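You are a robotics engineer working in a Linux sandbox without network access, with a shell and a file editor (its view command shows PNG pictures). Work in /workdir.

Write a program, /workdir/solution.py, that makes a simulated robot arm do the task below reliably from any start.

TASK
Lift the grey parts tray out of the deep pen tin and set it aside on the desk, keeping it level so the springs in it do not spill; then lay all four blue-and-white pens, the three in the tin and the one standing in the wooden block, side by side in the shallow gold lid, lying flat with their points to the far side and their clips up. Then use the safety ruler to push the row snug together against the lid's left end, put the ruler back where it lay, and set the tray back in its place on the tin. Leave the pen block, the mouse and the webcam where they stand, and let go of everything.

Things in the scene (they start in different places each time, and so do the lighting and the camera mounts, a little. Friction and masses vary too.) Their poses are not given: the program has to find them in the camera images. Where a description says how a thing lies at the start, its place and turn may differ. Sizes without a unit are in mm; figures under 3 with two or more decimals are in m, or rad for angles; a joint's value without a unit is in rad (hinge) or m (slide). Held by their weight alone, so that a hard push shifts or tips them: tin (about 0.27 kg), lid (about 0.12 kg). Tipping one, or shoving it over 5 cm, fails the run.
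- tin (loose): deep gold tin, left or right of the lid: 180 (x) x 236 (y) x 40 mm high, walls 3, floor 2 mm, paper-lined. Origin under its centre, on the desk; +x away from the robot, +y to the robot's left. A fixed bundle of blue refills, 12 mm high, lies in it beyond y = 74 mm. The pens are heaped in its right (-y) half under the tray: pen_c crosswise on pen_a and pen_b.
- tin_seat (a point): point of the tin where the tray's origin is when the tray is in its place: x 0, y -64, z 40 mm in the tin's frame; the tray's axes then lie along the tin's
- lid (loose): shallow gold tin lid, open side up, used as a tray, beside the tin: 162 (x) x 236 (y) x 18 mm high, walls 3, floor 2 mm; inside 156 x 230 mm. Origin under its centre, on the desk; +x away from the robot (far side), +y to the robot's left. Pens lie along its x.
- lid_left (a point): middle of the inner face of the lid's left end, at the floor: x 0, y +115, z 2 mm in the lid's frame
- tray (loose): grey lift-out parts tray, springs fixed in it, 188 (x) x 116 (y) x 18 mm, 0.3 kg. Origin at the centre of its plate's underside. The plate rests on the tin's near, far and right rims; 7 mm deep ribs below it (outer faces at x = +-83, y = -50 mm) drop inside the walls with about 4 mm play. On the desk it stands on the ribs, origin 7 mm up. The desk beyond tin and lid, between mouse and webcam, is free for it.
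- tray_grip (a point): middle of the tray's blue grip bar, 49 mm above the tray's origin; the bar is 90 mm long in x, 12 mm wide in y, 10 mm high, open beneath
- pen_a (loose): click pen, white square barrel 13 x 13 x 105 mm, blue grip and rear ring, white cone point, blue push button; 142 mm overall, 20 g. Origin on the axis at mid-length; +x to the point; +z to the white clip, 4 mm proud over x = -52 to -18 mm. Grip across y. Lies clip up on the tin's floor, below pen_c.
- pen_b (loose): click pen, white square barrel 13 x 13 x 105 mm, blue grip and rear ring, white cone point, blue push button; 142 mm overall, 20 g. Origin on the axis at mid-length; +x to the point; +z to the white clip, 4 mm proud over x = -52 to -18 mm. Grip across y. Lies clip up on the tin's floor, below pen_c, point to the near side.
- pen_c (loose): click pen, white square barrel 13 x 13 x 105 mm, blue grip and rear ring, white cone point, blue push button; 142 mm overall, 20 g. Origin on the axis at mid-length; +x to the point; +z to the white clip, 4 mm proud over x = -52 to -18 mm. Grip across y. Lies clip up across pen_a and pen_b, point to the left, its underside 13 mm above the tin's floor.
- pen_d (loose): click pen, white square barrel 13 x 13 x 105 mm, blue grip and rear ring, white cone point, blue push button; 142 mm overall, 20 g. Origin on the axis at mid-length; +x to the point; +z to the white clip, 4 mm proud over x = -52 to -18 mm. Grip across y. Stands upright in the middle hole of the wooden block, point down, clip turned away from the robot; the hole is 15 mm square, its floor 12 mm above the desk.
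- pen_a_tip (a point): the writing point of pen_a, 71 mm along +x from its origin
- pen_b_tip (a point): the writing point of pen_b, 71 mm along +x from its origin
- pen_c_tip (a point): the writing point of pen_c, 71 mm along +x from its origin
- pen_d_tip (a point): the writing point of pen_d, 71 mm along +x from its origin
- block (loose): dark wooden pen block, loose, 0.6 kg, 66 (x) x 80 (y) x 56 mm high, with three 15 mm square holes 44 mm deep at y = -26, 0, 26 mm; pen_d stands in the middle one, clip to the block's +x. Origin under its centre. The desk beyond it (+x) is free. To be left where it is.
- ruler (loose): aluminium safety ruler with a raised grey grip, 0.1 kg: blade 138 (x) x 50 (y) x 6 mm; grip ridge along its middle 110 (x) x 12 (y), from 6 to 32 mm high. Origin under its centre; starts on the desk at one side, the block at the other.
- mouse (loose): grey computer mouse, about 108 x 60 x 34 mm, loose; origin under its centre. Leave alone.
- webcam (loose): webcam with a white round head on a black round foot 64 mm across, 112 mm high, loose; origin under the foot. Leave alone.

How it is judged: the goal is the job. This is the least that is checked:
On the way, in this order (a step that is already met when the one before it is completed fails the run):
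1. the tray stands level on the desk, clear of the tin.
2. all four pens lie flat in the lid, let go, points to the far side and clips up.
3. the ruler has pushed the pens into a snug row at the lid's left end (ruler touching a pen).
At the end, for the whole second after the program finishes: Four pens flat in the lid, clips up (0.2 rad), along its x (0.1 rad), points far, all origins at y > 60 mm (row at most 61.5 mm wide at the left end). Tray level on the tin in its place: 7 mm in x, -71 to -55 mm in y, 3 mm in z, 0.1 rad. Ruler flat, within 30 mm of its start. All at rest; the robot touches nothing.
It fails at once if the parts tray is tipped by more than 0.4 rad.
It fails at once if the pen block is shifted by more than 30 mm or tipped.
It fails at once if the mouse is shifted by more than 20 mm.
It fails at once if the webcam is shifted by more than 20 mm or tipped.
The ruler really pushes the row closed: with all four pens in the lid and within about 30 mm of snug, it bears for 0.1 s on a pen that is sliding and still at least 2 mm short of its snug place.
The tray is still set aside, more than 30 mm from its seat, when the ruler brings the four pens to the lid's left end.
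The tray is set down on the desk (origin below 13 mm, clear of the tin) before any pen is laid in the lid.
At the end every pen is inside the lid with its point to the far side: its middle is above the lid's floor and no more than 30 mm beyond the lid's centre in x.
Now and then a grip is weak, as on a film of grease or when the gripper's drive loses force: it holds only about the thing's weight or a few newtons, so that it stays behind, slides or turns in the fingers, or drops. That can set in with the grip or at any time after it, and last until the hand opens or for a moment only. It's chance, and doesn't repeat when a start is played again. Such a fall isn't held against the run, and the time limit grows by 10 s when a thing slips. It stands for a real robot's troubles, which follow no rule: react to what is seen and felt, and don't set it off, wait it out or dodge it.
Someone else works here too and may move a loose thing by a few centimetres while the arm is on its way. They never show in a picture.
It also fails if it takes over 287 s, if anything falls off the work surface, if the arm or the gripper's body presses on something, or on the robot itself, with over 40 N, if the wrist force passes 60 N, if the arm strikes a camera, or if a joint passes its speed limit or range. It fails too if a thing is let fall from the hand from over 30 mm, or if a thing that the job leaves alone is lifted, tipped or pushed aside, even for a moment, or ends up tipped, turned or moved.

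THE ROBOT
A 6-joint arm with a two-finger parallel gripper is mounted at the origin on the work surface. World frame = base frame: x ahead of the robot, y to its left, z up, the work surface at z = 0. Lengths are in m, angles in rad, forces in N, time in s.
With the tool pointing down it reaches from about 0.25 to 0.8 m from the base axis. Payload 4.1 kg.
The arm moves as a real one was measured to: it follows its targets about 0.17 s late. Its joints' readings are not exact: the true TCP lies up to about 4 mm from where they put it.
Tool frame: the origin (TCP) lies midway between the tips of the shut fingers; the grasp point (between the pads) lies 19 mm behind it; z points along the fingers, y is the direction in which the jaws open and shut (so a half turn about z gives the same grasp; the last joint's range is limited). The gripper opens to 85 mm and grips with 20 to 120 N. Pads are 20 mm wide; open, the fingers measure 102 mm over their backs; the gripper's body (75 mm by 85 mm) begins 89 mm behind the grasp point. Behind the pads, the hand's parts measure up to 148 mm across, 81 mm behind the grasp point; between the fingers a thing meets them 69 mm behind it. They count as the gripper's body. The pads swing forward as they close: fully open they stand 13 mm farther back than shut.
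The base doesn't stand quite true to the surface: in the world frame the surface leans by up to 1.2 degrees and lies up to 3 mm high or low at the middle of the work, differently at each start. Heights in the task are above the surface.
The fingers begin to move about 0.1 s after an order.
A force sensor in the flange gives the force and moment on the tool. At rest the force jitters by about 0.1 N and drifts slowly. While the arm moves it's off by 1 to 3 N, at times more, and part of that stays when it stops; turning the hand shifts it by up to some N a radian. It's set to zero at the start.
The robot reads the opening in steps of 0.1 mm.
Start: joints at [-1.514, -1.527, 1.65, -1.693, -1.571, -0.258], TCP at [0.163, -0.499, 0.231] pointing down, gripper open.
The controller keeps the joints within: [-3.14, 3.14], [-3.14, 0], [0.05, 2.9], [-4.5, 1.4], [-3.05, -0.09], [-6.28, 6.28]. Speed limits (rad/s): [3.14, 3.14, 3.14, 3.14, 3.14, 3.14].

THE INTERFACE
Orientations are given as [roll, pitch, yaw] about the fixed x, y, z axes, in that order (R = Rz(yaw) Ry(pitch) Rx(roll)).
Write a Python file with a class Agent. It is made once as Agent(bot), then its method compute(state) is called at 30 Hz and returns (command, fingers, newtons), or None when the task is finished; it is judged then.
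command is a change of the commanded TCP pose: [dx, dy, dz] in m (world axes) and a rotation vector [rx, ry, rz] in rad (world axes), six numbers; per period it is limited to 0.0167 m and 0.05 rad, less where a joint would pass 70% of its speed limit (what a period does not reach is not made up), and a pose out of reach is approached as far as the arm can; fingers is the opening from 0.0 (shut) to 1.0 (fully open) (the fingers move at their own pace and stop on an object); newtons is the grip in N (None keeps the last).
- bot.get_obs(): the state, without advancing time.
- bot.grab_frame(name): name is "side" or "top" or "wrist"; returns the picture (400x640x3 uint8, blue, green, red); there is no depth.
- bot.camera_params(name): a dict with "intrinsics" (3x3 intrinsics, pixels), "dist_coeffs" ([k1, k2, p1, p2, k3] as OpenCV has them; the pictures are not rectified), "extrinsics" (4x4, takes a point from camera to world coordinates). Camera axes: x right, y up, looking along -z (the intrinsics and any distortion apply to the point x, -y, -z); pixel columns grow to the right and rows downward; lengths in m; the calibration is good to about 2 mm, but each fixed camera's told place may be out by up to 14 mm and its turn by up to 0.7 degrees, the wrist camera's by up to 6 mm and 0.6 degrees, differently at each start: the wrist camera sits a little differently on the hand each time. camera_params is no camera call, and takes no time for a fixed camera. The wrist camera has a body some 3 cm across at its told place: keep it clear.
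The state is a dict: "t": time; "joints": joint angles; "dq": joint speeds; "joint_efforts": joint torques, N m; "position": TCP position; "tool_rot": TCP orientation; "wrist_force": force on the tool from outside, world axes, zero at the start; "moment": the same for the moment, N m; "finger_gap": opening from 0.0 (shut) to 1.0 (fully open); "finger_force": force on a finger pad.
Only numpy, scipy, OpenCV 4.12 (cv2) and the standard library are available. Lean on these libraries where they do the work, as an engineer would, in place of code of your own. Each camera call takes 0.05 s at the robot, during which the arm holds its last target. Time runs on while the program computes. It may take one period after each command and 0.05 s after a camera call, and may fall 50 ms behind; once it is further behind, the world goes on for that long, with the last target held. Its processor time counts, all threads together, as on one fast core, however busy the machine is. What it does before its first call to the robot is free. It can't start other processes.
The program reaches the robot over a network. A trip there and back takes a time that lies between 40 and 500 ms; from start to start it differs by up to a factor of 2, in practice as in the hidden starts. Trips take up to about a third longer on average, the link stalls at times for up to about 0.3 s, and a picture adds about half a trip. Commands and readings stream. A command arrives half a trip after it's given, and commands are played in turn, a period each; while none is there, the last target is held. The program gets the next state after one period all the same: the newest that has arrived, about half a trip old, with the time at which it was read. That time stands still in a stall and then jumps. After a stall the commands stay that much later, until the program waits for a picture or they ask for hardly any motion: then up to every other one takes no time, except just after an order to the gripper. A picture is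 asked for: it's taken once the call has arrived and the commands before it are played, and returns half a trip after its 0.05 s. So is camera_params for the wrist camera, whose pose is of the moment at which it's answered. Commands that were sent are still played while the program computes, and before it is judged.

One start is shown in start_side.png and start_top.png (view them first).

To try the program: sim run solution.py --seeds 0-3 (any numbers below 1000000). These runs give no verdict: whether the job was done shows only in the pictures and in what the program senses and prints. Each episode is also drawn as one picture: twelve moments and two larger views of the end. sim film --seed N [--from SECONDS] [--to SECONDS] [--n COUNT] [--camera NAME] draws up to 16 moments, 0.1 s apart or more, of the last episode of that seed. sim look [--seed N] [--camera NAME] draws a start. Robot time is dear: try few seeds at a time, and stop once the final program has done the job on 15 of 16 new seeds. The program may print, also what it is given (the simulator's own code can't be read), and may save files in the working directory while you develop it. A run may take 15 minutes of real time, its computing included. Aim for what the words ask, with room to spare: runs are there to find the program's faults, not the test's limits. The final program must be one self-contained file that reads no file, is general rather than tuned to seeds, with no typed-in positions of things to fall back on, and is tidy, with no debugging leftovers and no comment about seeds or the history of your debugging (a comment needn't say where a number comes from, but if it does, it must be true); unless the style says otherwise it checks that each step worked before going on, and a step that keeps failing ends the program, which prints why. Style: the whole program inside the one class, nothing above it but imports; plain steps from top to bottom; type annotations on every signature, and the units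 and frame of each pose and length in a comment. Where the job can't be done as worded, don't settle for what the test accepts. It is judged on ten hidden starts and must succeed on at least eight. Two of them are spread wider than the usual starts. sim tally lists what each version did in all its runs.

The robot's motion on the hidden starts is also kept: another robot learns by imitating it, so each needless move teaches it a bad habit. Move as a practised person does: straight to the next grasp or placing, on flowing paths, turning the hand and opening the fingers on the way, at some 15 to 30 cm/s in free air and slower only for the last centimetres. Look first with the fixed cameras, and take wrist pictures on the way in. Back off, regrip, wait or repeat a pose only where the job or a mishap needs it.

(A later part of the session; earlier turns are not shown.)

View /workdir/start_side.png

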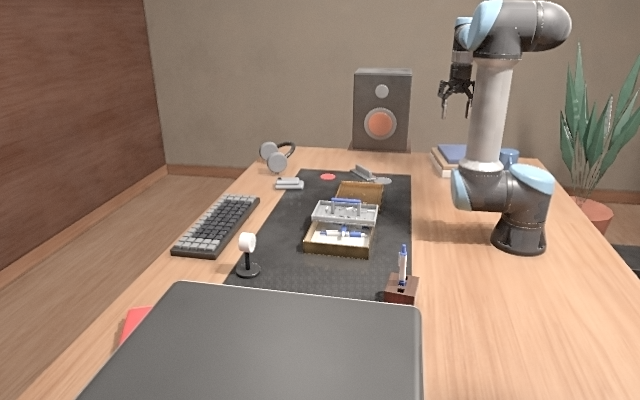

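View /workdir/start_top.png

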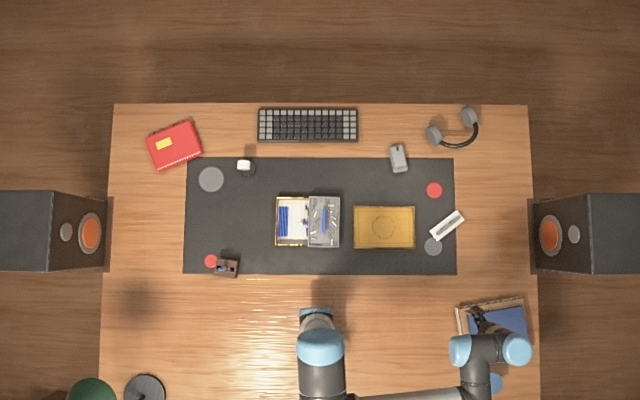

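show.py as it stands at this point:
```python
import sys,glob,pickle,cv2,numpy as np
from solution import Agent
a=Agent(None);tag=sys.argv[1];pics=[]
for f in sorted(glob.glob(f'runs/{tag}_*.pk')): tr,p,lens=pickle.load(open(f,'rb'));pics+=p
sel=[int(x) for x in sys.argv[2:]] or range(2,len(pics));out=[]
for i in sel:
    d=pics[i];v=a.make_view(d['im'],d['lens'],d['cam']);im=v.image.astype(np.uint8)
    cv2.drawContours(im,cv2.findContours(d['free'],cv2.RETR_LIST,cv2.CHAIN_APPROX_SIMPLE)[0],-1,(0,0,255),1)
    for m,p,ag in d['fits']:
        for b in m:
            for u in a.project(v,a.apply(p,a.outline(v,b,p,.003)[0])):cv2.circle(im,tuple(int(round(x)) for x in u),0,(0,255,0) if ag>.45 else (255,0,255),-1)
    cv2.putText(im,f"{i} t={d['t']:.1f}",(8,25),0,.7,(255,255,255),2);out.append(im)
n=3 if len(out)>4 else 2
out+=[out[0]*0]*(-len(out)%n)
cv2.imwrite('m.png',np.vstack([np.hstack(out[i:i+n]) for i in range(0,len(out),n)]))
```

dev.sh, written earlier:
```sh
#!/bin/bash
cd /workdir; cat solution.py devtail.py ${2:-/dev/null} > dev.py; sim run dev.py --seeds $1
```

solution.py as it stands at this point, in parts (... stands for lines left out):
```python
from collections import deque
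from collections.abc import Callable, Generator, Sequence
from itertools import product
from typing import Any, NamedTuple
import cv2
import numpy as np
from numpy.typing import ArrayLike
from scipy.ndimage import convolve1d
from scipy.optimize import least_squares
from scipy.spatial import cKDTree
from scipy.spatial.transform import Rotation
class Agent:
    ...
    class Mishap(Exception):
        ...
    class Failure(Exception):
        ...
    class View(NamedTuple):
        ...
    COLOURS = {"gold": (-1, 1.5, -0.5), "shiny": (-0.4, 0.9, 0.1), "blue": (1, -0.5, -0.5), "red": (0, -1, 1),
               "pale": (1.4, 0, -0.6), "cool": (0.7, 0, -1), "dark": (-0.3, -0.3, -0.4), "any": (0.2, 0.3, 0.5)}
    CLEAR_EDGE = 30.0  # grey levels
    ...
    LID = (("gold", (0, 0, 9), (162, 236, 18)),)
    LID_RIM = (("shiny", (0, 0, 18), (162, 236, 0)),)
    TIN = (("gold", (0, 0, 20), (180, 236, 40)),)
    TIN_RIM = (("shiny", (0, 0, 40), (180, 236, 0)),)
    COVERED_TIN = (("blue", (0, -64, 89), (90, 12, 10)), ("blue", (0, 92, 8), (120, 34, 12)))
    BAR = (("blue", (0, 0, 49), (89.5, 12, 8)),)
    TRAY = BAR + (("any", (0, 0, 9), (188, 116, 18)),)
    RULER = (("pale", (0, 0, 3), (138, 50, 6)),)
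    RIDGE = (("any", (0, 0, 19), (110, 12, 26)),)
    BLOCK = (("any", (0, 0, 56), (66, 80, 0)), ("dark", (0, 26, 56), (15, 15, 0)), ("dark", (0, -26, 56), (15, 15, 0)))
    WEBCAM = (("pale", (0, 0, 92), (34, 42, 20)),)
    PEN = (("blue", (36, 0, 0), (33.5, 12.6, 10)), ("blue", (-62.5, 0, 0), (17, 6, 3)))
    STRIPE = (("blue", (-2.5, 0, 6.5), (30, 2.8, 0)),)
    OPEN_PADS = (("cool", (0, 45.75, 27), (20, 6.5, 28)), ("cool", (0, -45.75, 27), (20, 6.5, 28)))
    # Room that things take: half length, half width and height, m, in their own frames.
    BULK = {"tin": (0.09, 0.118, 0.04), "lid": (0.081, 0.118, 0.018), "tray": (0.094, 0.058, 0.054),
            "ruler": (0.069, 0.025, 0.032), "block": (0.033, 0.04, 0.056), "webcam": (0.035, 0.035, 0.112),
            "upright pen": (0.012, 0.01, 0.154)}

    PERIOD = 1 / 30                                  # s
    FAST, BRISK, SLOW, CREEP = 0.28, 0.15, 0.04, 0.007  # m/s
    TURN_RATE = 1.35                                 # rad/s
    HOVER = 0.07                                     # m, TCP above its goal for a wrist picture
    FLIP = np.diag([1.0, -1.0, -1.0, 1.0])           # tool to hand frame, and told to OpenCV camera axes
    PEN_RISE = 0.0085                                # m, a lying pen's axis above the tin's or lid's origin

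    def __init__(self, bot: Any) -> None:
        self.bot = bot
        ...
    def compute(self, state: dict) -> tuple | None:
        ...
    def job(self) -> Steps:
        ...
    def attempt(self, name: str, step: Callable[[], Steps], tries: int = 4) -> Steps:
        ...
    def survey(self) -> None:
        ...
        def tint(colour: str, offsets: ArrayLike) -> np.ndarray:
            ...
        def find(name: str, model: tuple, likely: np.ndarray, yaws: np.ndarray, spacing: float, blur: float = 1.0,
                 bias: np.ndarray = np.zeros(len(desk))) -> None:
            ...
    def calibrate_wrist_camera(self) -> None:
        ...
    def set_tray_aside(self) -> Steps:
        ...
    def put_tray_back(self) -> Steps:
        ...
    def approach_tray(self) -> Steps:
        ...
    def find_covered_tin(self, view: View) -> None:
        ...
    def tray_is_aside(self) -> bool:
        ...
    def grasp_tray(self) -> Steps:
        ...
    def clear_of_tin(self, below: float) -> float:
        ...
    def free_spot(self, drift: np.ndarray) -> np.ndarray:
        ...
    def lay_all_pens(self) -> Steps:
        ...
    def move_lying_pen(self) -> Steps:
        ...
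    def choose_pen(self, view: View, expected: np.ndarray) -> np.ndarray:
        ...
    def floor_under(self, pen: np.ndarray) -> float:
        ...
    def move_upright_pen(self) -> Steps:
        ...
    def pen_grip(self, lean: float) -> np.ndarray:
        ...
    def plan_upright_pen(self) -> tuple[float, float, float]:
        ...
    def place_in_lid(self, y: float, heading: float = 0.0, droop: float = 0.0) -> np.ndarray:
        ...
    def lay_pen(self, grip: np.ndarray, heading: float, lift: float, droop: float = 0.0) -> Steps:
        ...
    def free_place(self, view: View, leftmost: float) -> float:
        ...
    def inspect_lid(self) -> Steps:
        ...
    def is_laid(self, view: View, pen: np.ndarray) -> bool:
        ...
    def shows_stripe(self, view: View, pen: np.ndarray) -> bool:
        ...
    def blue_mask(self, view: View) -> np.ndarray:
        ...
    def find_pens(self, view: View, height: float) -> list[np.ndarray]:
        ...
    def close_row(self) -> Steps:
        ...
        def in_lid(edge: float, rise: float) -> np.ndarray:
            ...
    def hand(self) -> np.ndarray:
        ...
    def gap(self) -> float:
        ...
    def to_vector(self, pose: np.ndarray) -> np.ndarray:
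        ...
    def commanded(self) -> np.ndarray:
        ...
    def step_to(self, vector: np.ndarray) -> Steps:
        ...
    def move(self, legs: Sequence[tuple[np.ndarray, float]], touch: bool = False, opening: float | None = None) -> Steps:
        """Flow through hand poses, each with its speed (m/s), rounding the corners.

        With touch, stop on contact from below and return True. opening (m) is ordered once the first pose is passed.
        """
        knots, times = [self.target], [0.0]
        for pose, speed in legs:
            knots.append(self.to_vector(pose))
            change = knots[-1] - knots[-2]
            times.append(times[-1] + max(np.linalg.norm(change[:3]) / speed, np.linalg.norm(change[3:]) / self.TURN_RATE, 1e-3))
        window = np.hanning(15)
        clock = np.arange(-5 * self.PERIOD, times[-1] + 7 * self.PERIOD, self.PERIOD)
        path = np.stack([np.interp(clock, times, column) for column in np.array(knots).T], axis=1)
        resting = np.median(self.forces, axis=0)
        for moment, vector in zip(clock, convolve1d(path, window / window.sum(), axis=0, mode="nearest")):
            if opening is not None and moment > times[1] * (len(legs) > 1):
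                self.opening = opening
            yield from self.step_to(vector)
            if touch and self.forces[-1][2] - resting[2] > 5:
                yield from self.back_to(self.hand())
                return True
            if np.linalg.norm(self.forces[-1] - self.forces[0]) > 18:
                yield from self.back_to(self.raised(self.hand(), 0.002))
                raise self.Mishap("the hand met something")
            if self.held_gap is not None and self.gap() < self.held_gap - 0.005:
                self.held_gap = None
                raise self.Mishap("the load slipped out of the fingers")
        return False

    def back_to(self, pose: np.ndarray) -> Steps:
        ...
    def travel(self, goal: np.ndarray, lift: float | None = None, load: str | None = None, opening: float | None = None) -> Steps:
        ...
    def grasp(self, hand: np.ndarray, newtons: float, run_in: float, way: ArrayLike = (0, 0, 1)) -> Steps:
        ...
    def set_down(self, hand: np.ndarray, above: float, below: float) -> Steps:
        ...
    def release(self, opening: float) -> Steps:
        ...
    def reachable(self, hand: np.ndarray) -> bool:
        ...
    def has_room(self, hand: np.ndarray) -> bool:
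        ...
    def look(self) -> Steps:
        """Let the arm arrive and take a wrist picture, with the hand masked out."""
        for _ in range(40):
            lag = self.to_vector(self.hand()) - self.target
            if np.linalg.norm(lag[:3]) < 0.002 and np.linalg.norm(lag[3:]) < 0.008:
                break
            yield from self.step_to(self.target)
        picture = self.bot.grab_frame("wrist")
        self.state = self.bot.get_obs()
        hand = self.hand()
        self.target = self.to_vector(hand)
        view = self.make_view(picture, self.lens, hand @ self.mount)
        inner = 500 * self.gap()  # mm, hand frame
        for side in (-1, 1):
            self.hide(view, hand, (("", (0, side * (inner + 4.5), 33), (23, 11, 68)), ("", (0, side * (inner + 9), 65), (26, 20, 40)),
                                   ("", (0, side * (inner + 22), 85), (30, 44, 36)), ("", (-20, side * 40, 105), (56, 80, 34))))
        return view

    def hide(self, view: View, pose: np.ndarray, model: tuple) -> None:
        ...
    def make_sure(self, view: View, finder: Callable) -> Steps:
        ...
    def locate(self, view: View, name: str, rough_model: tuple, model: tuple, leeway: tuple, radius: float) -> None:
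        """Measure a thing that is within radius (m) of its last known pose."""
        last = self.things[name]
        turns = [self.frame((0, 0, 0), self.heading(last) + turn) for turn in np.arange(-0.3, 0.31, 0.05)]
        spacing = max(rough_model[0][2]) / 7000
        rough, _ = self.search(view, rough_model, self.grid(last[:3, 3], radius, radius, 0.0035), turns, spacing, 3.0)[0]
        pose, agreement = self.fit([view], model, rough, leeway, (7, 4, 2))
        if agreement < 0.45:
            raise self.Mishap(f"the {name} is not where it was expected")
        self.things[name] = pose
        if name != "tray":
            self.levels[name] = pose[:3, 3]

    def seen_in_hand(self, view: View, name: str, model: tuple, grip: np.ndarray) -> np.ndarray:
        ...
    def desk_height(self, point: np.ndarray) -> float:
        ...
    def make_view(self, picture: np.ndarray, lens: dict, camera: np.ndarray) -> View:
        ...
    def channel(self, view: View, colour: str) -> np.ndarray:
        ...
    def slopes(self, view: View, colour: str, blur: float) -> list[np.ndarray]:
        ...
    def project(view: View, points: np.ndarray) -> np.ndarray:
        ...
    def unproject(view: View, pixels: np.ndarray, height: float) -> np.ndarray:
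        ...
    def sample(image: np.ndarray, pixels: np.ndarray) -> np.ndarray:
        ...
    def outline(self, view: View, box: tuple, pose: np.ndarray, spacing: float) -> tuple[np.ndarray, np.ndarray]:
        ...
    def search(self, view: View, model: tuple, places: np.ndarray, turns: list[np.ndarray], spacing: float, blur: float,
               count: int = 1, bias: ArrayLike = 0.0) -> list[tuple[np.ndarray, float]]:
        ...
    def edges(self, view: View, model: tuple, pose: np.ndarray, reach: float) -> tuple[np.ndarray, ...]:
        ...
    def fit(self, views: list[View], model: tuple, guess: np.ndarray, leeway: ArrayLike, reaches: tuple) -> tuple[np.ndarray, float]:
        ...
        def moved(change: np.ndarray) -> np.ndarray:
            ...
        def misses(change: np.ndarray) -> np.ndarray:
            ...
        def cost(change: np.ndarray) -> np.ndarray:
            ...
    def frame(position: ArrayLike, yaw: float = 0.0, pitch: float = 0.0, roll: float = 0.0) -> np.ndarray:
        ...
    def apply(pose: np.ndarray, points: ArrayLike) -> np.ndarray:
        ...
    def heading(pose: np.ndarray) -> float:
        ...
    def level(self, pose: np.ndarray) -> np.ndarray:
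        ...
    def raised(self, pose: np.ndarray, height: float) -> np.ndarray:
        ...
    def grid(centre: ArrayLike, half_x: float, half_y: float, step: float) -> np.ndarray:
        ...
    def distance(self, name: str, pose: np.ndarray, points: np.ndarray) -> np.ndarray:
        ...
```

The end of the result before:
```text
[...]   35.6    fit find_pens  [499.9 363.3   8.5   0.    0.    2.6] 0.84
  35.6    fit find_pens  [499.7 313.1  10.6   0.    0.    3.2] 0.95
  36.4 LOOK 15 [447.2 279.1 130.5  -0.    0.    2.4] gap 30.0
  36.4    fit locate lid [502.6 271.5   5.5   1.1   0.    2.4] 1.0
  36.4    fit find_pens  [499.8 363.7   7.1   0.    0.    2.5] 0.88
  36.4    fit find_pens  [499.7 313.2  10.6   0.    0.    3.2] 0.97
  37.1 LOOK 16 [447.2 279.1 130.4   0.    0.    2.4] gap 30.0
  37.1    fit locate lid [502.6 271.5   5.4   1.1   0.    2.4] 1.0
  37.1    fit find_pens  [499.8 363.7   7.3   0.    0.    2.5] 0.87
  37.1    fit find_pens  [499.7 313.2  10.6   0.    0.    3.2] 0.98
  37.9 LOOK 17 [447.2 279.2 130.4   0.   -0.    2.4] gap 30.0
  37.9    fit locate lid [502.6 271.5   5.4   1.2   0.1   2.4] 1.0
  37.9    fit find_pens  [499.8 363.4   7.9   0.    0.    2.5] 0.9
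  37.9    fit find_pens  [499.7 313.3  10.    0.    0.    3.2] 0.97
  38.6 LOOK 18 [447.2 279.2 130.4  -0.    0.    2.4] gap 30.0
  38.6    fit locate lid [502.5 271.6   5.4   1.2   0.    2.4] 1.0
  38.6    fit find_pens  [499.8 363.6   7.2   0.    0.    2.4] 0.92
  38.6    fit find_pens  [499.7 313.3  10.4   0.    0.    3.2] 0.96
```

```bash
cd /workdir; python3 show.py 422789 2 3 4 5 6 7 8 9 10; cat > tr.py <<'E'
import sys,glob,pickle,numpy as np
np.set_printoptions(precision=1,suppress=True,linewidth=170)
tr=pickle.load(open(sorted(glob.glob(f'runs/{sys.argv[1]}_*.pk'))[-1],'rb'))[0]
for r in tr[(tr[:,0]>float(sys.argv[2]))&(tr[:,0]<float(sys.argv[3]))][::int(sys.argv[4]) if len(sys.argv)>4 else 1]:print('%.2f'%r[0],r[1:4]*1e3,r[4:7]*1e3,r[7:10],r[10:])
E
python3 tr.py 422789 17.5 19.3 2;  python3 tr.py 422789 8 10.3 3
```

View /workdir/m.png

```text
17.54 [489.8 356.1  69.9] [497.1 358.7  42.1] [-7.4 -3.8 -0.2] [10.9 26.8  0. ]
17.61 [490.5 356.3  67.9] [498.5 359.2  32.7] [-7.7 -2.8 -0.3] [10.9 26.8  0. ]
17.68 [491.8 356.8  63.9] [499.1 359.4  24.3] [-8.3 -2.8  0.1] [10.9 26.8  0. ]
17.74 [493.5 357.4  57.9] [499.3 359.5  17.8] [-8.6 -3.5  0.5] [10.9 26.8  0. ]
17.81 [495.3 358.1  50.2] [499.3 359.5  13.6] [-7.2 -3.6  0.2] [10.9 26.8  0. ]
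17.88 [496.9 358.7  41.5] [499.3 359.5  11.4] [-6.6 -2.7 -1. ] [10.9 26.8  0. ]
17.94 [498.1 359.1  33. ] [499.3 359.5  10.5] [-7.  -2.6  0.5] [10.9 26.8  0. ]
18.01 [498.7 359.3  25.4] [499.3 359.5  10.2] [-7.3 -2.8 -0.9] [10.9 26.8  0. ]
18.07 [498.9 359.4  19.5] [499.3 359.5  10.1] [-7.  -2.4 -0.5] [10.9 26.8  0. ]
18.14 [499.1 359.5  15.4] [499.3 359.5  10.1] [-7.8 -3.5 -0.5] [10.9 26.8 20. ]
18.21 [499.1 359.5  12.8] [499.3 359.5  10.1] [-8.2 -3.6 -1.1] [10.9 26.8 20. ]
18.27 [499.4 359.6  11.7] [499.3 359.5  10.1] [-10.7  -5.5  14. ] [10.9 35.6 20. ]
18.34 [499.8 359.8  11.7] [499.3 359.5  10.1] [-11.4  -6.7  17.5] [10.9 37.7 20. ]
18.41 [500.1 359.6  11.5] [499.3 359.5  10.1] [-7.  -8.7 13.2] [18.   6.6 20. ]
18.48 [500.3 359.5  11.4] [499.3 359.5  10.8] [-8.3 -8.2 15.4] [19.9  7.7 20. ]
18.54 [500.3 359.5  11.4] [499.3 359.5  13.1] [-8.6 -8.1 15.9] [19.9  7.9 20. ]
18.61 [500.3 359.5  11.4] [499.3 359.4  18.1] [-8.9 -8.4 16. ] [19.9  8.  20. ]
18.68 [500.3 359.5  11.5] [499.2 358.   25.1] [-8.  -7.9 14.6] [19.9  7.3 20. ]
18.74 [500.2 359.5  11.6] [498.9 353.2  32.3] [-6.2 -5.6  6.4] [19.9  3.1 20. ]
18.81 [499.5 359.5  12.2] [498.2 343.5  37.8] [-6.8 -2.8 -0.6] [20.1  0.  24. ]
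18.88 [499.2 359.3  14.9] [497.3 329.   41.1] [-7.  -3.  -1.2] [20.1  0.  24. ]
18.94 [499.1 358.5  19.8] [497.3 330.   37.1] [-6.6 -2.7 -0.8] [20.1  0.  24. ]
19.01 [499.1 355.7  25.8] [498.5 349.   26.9] [-7.6 -2.9 -1.1] [20.1  0.  24. ]
19.07 [498.7 349.6  31.7] [499.1 358.5  21.8] [-8.  -2.5 -0.8] [23.8  0.  24. ]
19.14 [498.3 339.9  36.3] [499.1 358.5  22.5] [-8.  -5.9  1.2] [23.9  0.  24. ]
19.21 [498.3 335.6  37. ] [499.1 358.5  24.9] [-7.8 -5.8  1.4] [23.9  0.  24. ]
19.27 [498.8 341.4  32.7] [499.1 358.6  30.8] [-8.1 -3.9 -0.4] [23.9  0.  24. ]
8.03 [706.3 -49.9  56.8] [707.  -50.   43.4] [-6.6 -2.3 -4.6] [ 9.1 60.8  0. ]
8.12 [706.8 -49.9  50.9] [707.  -50.   42.5] [-7.1 -2.2 -3.7] [ 9.1 60.8  0. ]
8.22 [706.9 -49.9  47. ] [707.  -50.   41.8] [-7.1 -2.5 -3.2] [ 9.1 60.8  0. ]
8.32 [707.  -49.9  44.5] [707.  -50.   41.1] [-7.  -3.5 -3.1] [ 9.1 60.8  0. ]
8.43 [707.  -49.9  43.1] [707.  -50.   40.4] [-7.  -2.8 -3.4] [ 9.1 60.8  0. ]
8.53 [707.  -49.9  42.1] [707.  -50.   39.7] [-7.  -2.4 -3.6] [ 9.1 60.8  0. ]
8.62 [707.  -49.9  41.4] [707. -50.  39.] [-6.7 -3.  -3.9] [ 9.1 60.8  0. ]
8.72 [707.  -49.9  40.6] [707.  -50.   38.3] [-6.5 -2.5 -3.4] [ 9.1 60.8  0. ]
8.82 [707.  -49.9  39.9] [707.  -50.   37.6] [-6.8 -2.4 -4. ] [ 9.1 60.8  0. ]
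8.93 [707.  -49.9  39.2] [707.  -50.   36.9] [-6.9 -2.5 -3.2] [ 9.1 60.8  0. ]
9.03 [707.  -49.9  38.5] [707.  -50.   36.2] [-7.  -2.9 -3.4] [ 9.1 60.8  0. ]
9.12 [707.  -50.   37.8] [707.  -50.   35.5] [-7.  -2.7 -3.3] [ 9.1 60.8  0. ]
9.22 [707.  -49.9  37.1] [707.  -50.   34.8] [-7.2 -3.  -3.7] [ 9.1 60.8  0. ]
9.32 [707.  -49.9  36.5] [707.  -50.   34.1] [-6.8 -2.5 -3.3] [ 9.1 60.8  0. ]
9.43 [707.  -49.9  35.7] [707.  -50.   33.4] [-6.8 -2.6 -3.4] [ 9.1 60.8  0. ]
9.52 [707.  -49.9  35.1] [707.  -50.   32.7] [-6.8 -2.8 -4. ] [ 9.1 60.8  0. ]
9.62 [707.  -49.9  34.4] [707. -50.  32.] [-6.4 -2.6 -3.4] [ 9.1 60.8  0. ]
9.72 [707.  -49.9  33.9] [707.  -50.   31.4] [-6.9 -3.  -3.9] [ 9.1 60.8  0. ]
9.82 [707.  -49.9  33.3] [707.  -50.   30.9] [-6.4 -3.1 -3.7] [ 9.1 60.8  0. ]
9.93 [707.1 -50.   32.7] [707.  -50.   30.8] [-7.  -3.6 -0.2] [ 9.1 61.3  0. ]
10.02 [707.3 -50.   32.6] [707.2 -50.   32.7] [-9.6 -2.9  5.6] [ 9.1 61.9 36. ]
10.12 [707.5 -50.1  32.5] [707.2 -50.   32.7] [-10.1  -2.   10. ] [ 9.1 62.4 36. ]
10.22 [707.5 -50.1  32.7] [707.2 -50.   32.7] [-6.1 -2.8  0.6] [ 9.1 61.4 36. ]
```

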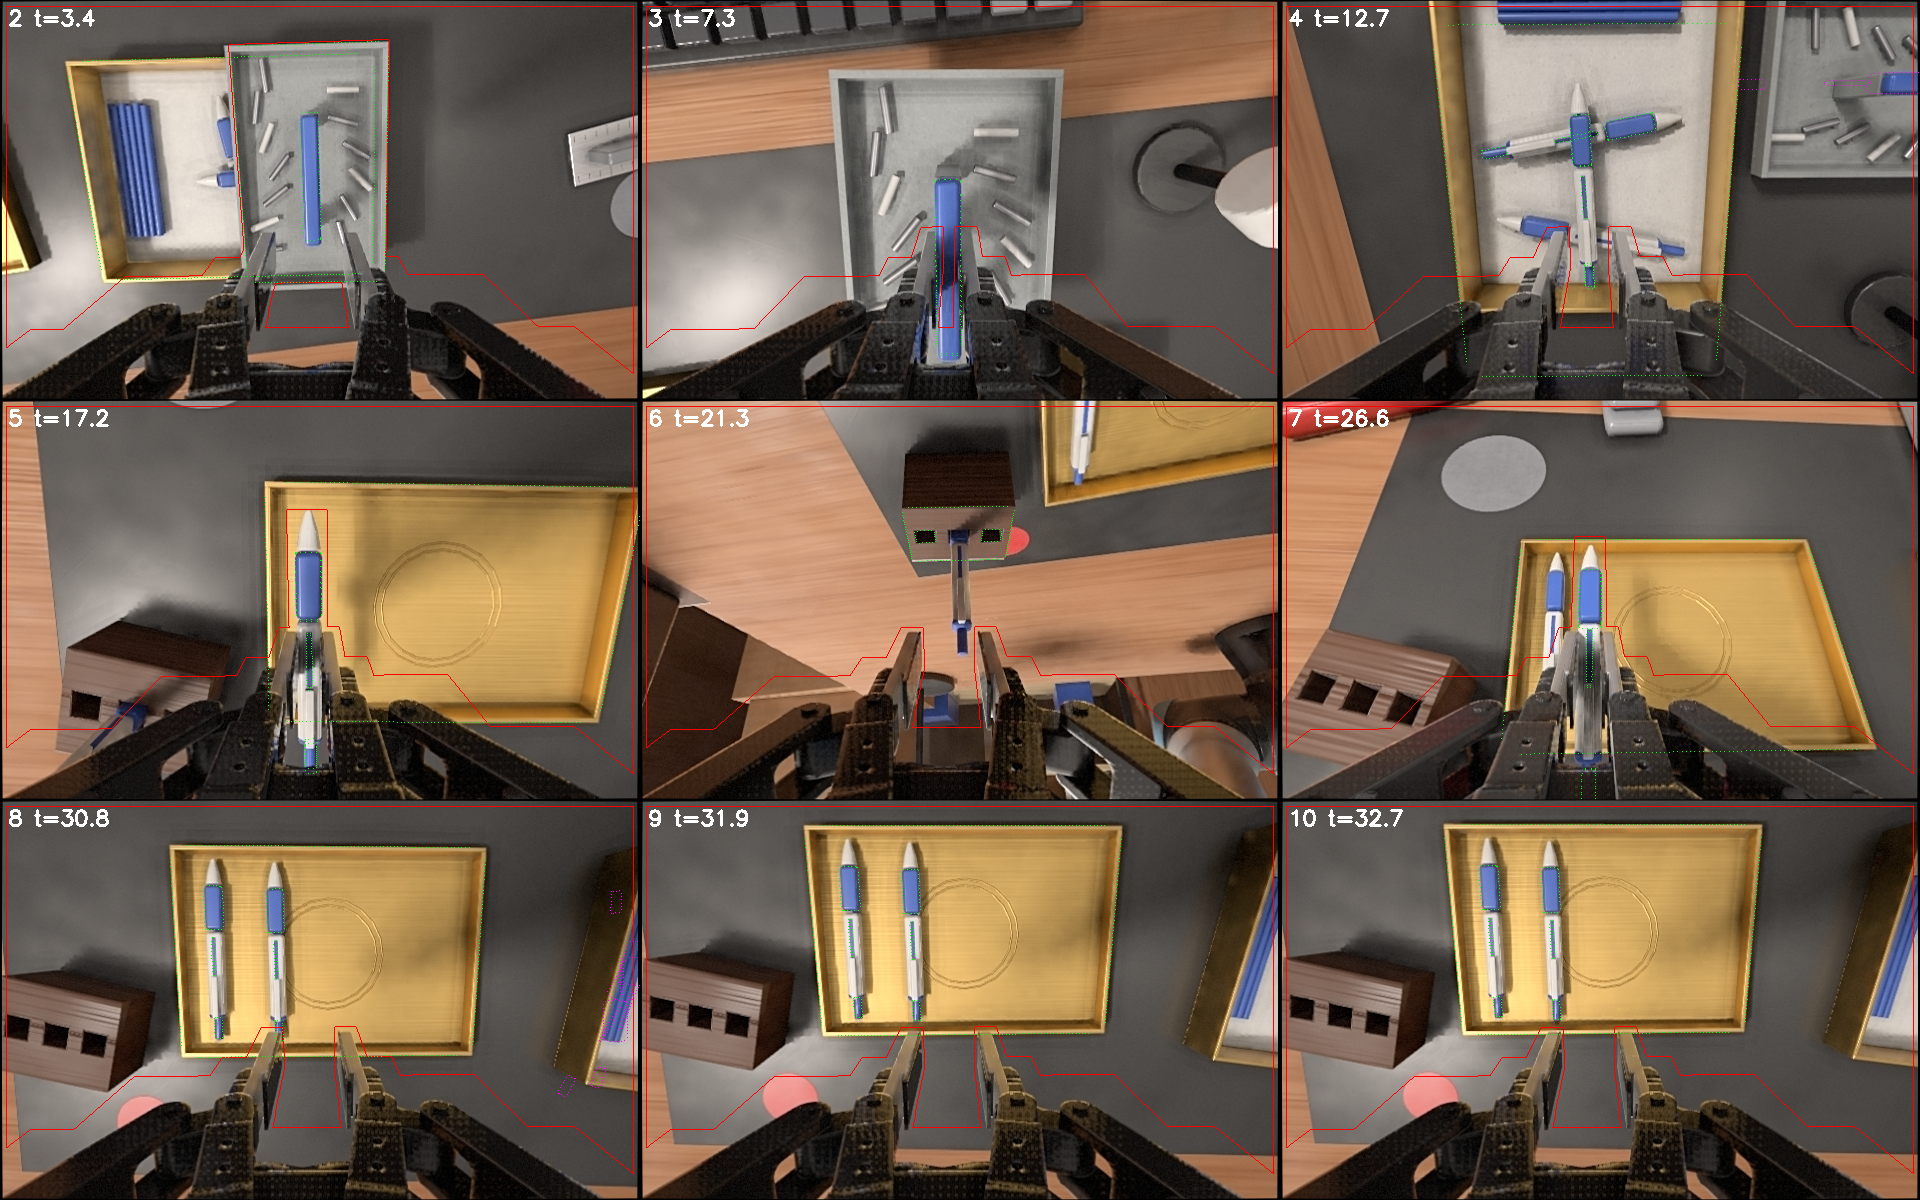

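```bash
cd /workdir; python3 - <<'E'
s=open('solution.py').read()
def rep(a,b,n=1):
    global s
    assert s.count(a)>=1,a
    s=s.replace(a,b)
rep('''(("", (0, side * (inner + 4.5), 33), (23, 11, 68)), ("", (0, side * (inner + 9), 65), (26, 20, 40)),
                                   ("", (0, side * (inner + 22), 85), (30, 44, 36)), ("", (-20, side * 40, 105), (56, 80, 34))))''',
'''(("", (0, side * (inner + 4), 33), (22, 10, 66)), ("", (0, side * (inner + 10), 75), (20, 20, 40)),
                                   ("", (-5, side * (inner + 22), 93), (32, 44, 36)), ("", (-20, side * 40, 105), (46, 80, 20))))''')
rep('''            if np.linalg.norm(self.forces[-1] - self.forces[0]) > 18:''','''            if np.linalg.norm(np.maximum(self.forces[-1] - self.forces[0], (-np.inf, -np.inf, 0))) > 18:''')
rep('''np.linalg.norm(change[3:]) / self.TURN_RATE, 1e-3))''','''np.linalg.norm(change[3:] / self.TURN_RATES), 1e-3))''')
rep('''    TURN_RATE = 1.35                                 # rad/s''','''    TURN_RATES = (1.35, 0.8, 0.8)                    # rad/s of yaw, pitch and roll''')
rep('''        rough, _ = self.search(view, rough_model, self.grid(last[:3, 3], radius, radius, 0.0035), turns, spacing, 3.0)[0]''',
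'''        places = self.grid(last[:3, 3], radius, radius, 0.0035)
        rough, _ = self.search(view, rough_model, places, turns, spacing, 3.0, bias=-0.5 * np.linalg.norm(places - last[:3, 3], axis=1))[0]''')
open('solution.py','w').write(s)
E
cat > cal.py <<'E'
_B2=Agent
class Agent(_B2):
    def touch(s,pose,name):
        yield from s.move([(s.raised(pose,.05),s.BRISK),(s.raised(pose,.015),s.BRISK),(s.raised(pose,.008),s.SLOW)])
        for _ in range(8): yield from s.step_to(s.target)
        r=yield from s.move([(s.raised(pose,-.006),.005)],touch=True)
        print(name,'touch-vision',r,round((s.target[2]-pose[2,3])*1000,1));s.L('TOUCH',name,s.sh(s.commanded()))
    def job(s):
        s.target=s.to_vector(s.hand());s.survey();s.calibrate_wrist_camera();print(s.log[-1])
        yield from s.approach_tray()
        yield from s.travel(s.level(s.things['tin'])@s.frame((0,.04,.13)),opening=.012)
        yield from s.touch(s.level(s.things['tin']@s.frame((0,.045,.002))),'tin')
        lee=(0.005,0.005,0.005,0.01,0.01,0.05);est=[]
        for h in ((-.04,.06,.085),(-.05,0,.125)):
            yield from s.travel(s.level(s.things['lid'])@s.frame(h),.12)
            s.locate((yield from s.look()),'lid',s.LID,s.LID_RIM,lee,.07);est.append(s.things['lid'])
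        print('lid est diff',[round(s.apply(e,(0,.08,0))[2]*1000,1) for e in est],s.sh(est[0]),s.sh(est[1]))
        yield from s.touch(s.level(est[0]@s.frame((0,.08,.002))),'lid')
E
rm runs/*; ./dev.sh 0-5 cal.py | grep -v 'drawn'
```

```text
seed 0: ran (6.99 s, 0.15 s of it while the program computed)
  peaks (forces smoothed over 0.04 s; joint_speed as a share of its limit): {'wrist_N': 11.23, 'joint_speed': 0.21}
  printed:
    tag 422789
       0.0 mount corr [-2.5 -2.5  4.8  0.   0.   0.3]
    Traceback (most recent call last):
      File "/workdir/dev.py", line 897, in compute
        try: r=super().compute(st)
               ~~~~~~~~~~~~~~~^^^^
      File "/workdir/dev.py", line 91, in compute
        return next(self.steps, None)
      File "/workdir/dev.py", line 946, in job
        yield from s.touch(s.level(s.things['tin']@s.frame((0,.045,.002))),'tin')
      File "/workdir/dev.py", line 938, in touch
        yield from s.move([(s.raised(pose,.05),s.BRISK),(s.raised(pose,.015),s.BRISK),(s.raised(pose,.008),s.SLOW)])
      File "/workdir/dev.py", line 559, in move
        raise self.Mishap("the hand met something")
    program.Agent.Mishap: the hand met something
seed 1: ran (18.19 s, 0.2 s of it while the program computed)
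  peaks (forces smoothed over 0.04 s; joint_speed as a share of its limit): {'wrist_N': 16.92, 'joint_speed': 0.24}
  printed:
    tag 422789
       0.0 mount corr [-1.8  3.1  3.5  0.   0.   0.3]
    tin touch-vision True 1.9
    lid est diff [np.float64(-0.2), np.float64(0.3)] [578.6 -47.6  -0.4   0.2   0.8  -1.2] [579.  -47.6   0.    0.2   0.8  -1.2]
    lid touch-vision True 2.9
seed 2: ran (6.95 s, 0.17 s of it while the program computed)
  peaks (forces smoothed over 0.04 s; joint_speed as a share of its limit): {'wrist_N': 10.05, 'joint_speed': 0.2}
  printed:
    tag 422789
       0.0 mount corr [-3.6 -2.   1.6 -0.   0.  -0.3]
    Traceback (most recent call last):
      File "/workdir/dev.py", line 897, in compute
        try: r=super().compute(st)
               ~~~~~~~~~~~~~~~^^^^
      File "/workdir/dev.py", line 91, in compute
        return next(self.steps, None)
      File "/workdir/dev.py", line 946, in job
        yield from s.touch(s.level(s.things['tin']@s.frame((0,.045,.002))),'tin')
      File "/workdir/dev.py", line 938, in touch
        yield from s.move([(s.raised(pose,.05),s.BRISK),(s.raised(pose,.015),s.BRISK),(s.raised(pose,.008),s.SLOW)])
      File "/workdir/dev.py", line 559, in move
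        raise self.Mishap("the hand met something")
    program.Agent.Mishap: the hand met something
seed 3: ran (9.68 s, 0.18 s of it while the program computed)
  peaks (forces smoothed over 0.04 s; joint_speed as a share of its limit): {'wrist_N': 24.77, 'joint_speed': 0.23}; upsets: ['lid was moved 25 mm at 2.2 s']
  printed:
    tag 422789
       0.0 mount corr [ 1.  -1.1  5.6 -0.   0.  -0.1]
    tin touch-vision True 2.8
    Traceback (most recent call last):
      File "/workdir/dev.py", line 897, in compute
        try: r=super().compute(st)
               ~~~~~~~~~~~~~~~^^^^
      File "/workdir/dev.py", line 91, in compute
        return next(self.steps, None)
      File "/workdir/dev.py", line 949, in job
        yield from s.travel(s.level(s.things['lid'])@s.frame(h),.12)
      File "/workdir/dev.py", line 592, in travel
        yield from self.move(legs + [(goal, self.FAST)], opening=opening)
      File "/workdir/dev.py", line 559, in move
        raise self.Mishap("the hand met something")
    program.Agent.Mishap: the hand met something
seed 4: ran (15.76 s, 0.22 s of it while the program computed)
  peaks (forces smoothed over 0.04 s; joint_speed as a share of its limit): {'wrist_N': 22.28, 'joint_speed': 0.2}
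  printed:
    tag 422789
       0.0 mount corr [ 2.  -1.  -2.   0.   0.   0.2]
    tin touch-vision True 11.4
    lid est diff [np.float64(3.9), np.float64(4.1)] [467.4 115.4   3.5   0.3   0.7  -3.7] [467.5 115.2   3.8   0.2   0.6  -3.7]
    lid touch-vision True 2.2
seed 5: ran (16.64 s, 0.17 s of it while the program computed)
  peaks (forces smoothed over 0.04 s; joint_speed as a share of its limit): {'wrist_N': 14.93, 'joint_speed': 0.24}
  printed:
    tag 422789
       0.0 mount corr [ 5.1 -2.4 -0.1 -0.   0.  -0.4]
    tin touch-vision True 4.5
    lid est diff [np.float64(-3.0), np.float64(-2.1)] [ 524.1 -205.2   -4.1    0.8   -0.3   -5.2] [ 524.  -205.5   -3.4    0.9   -0.1   -5.2]
    lid touch-vision True 2.7
6 run
```

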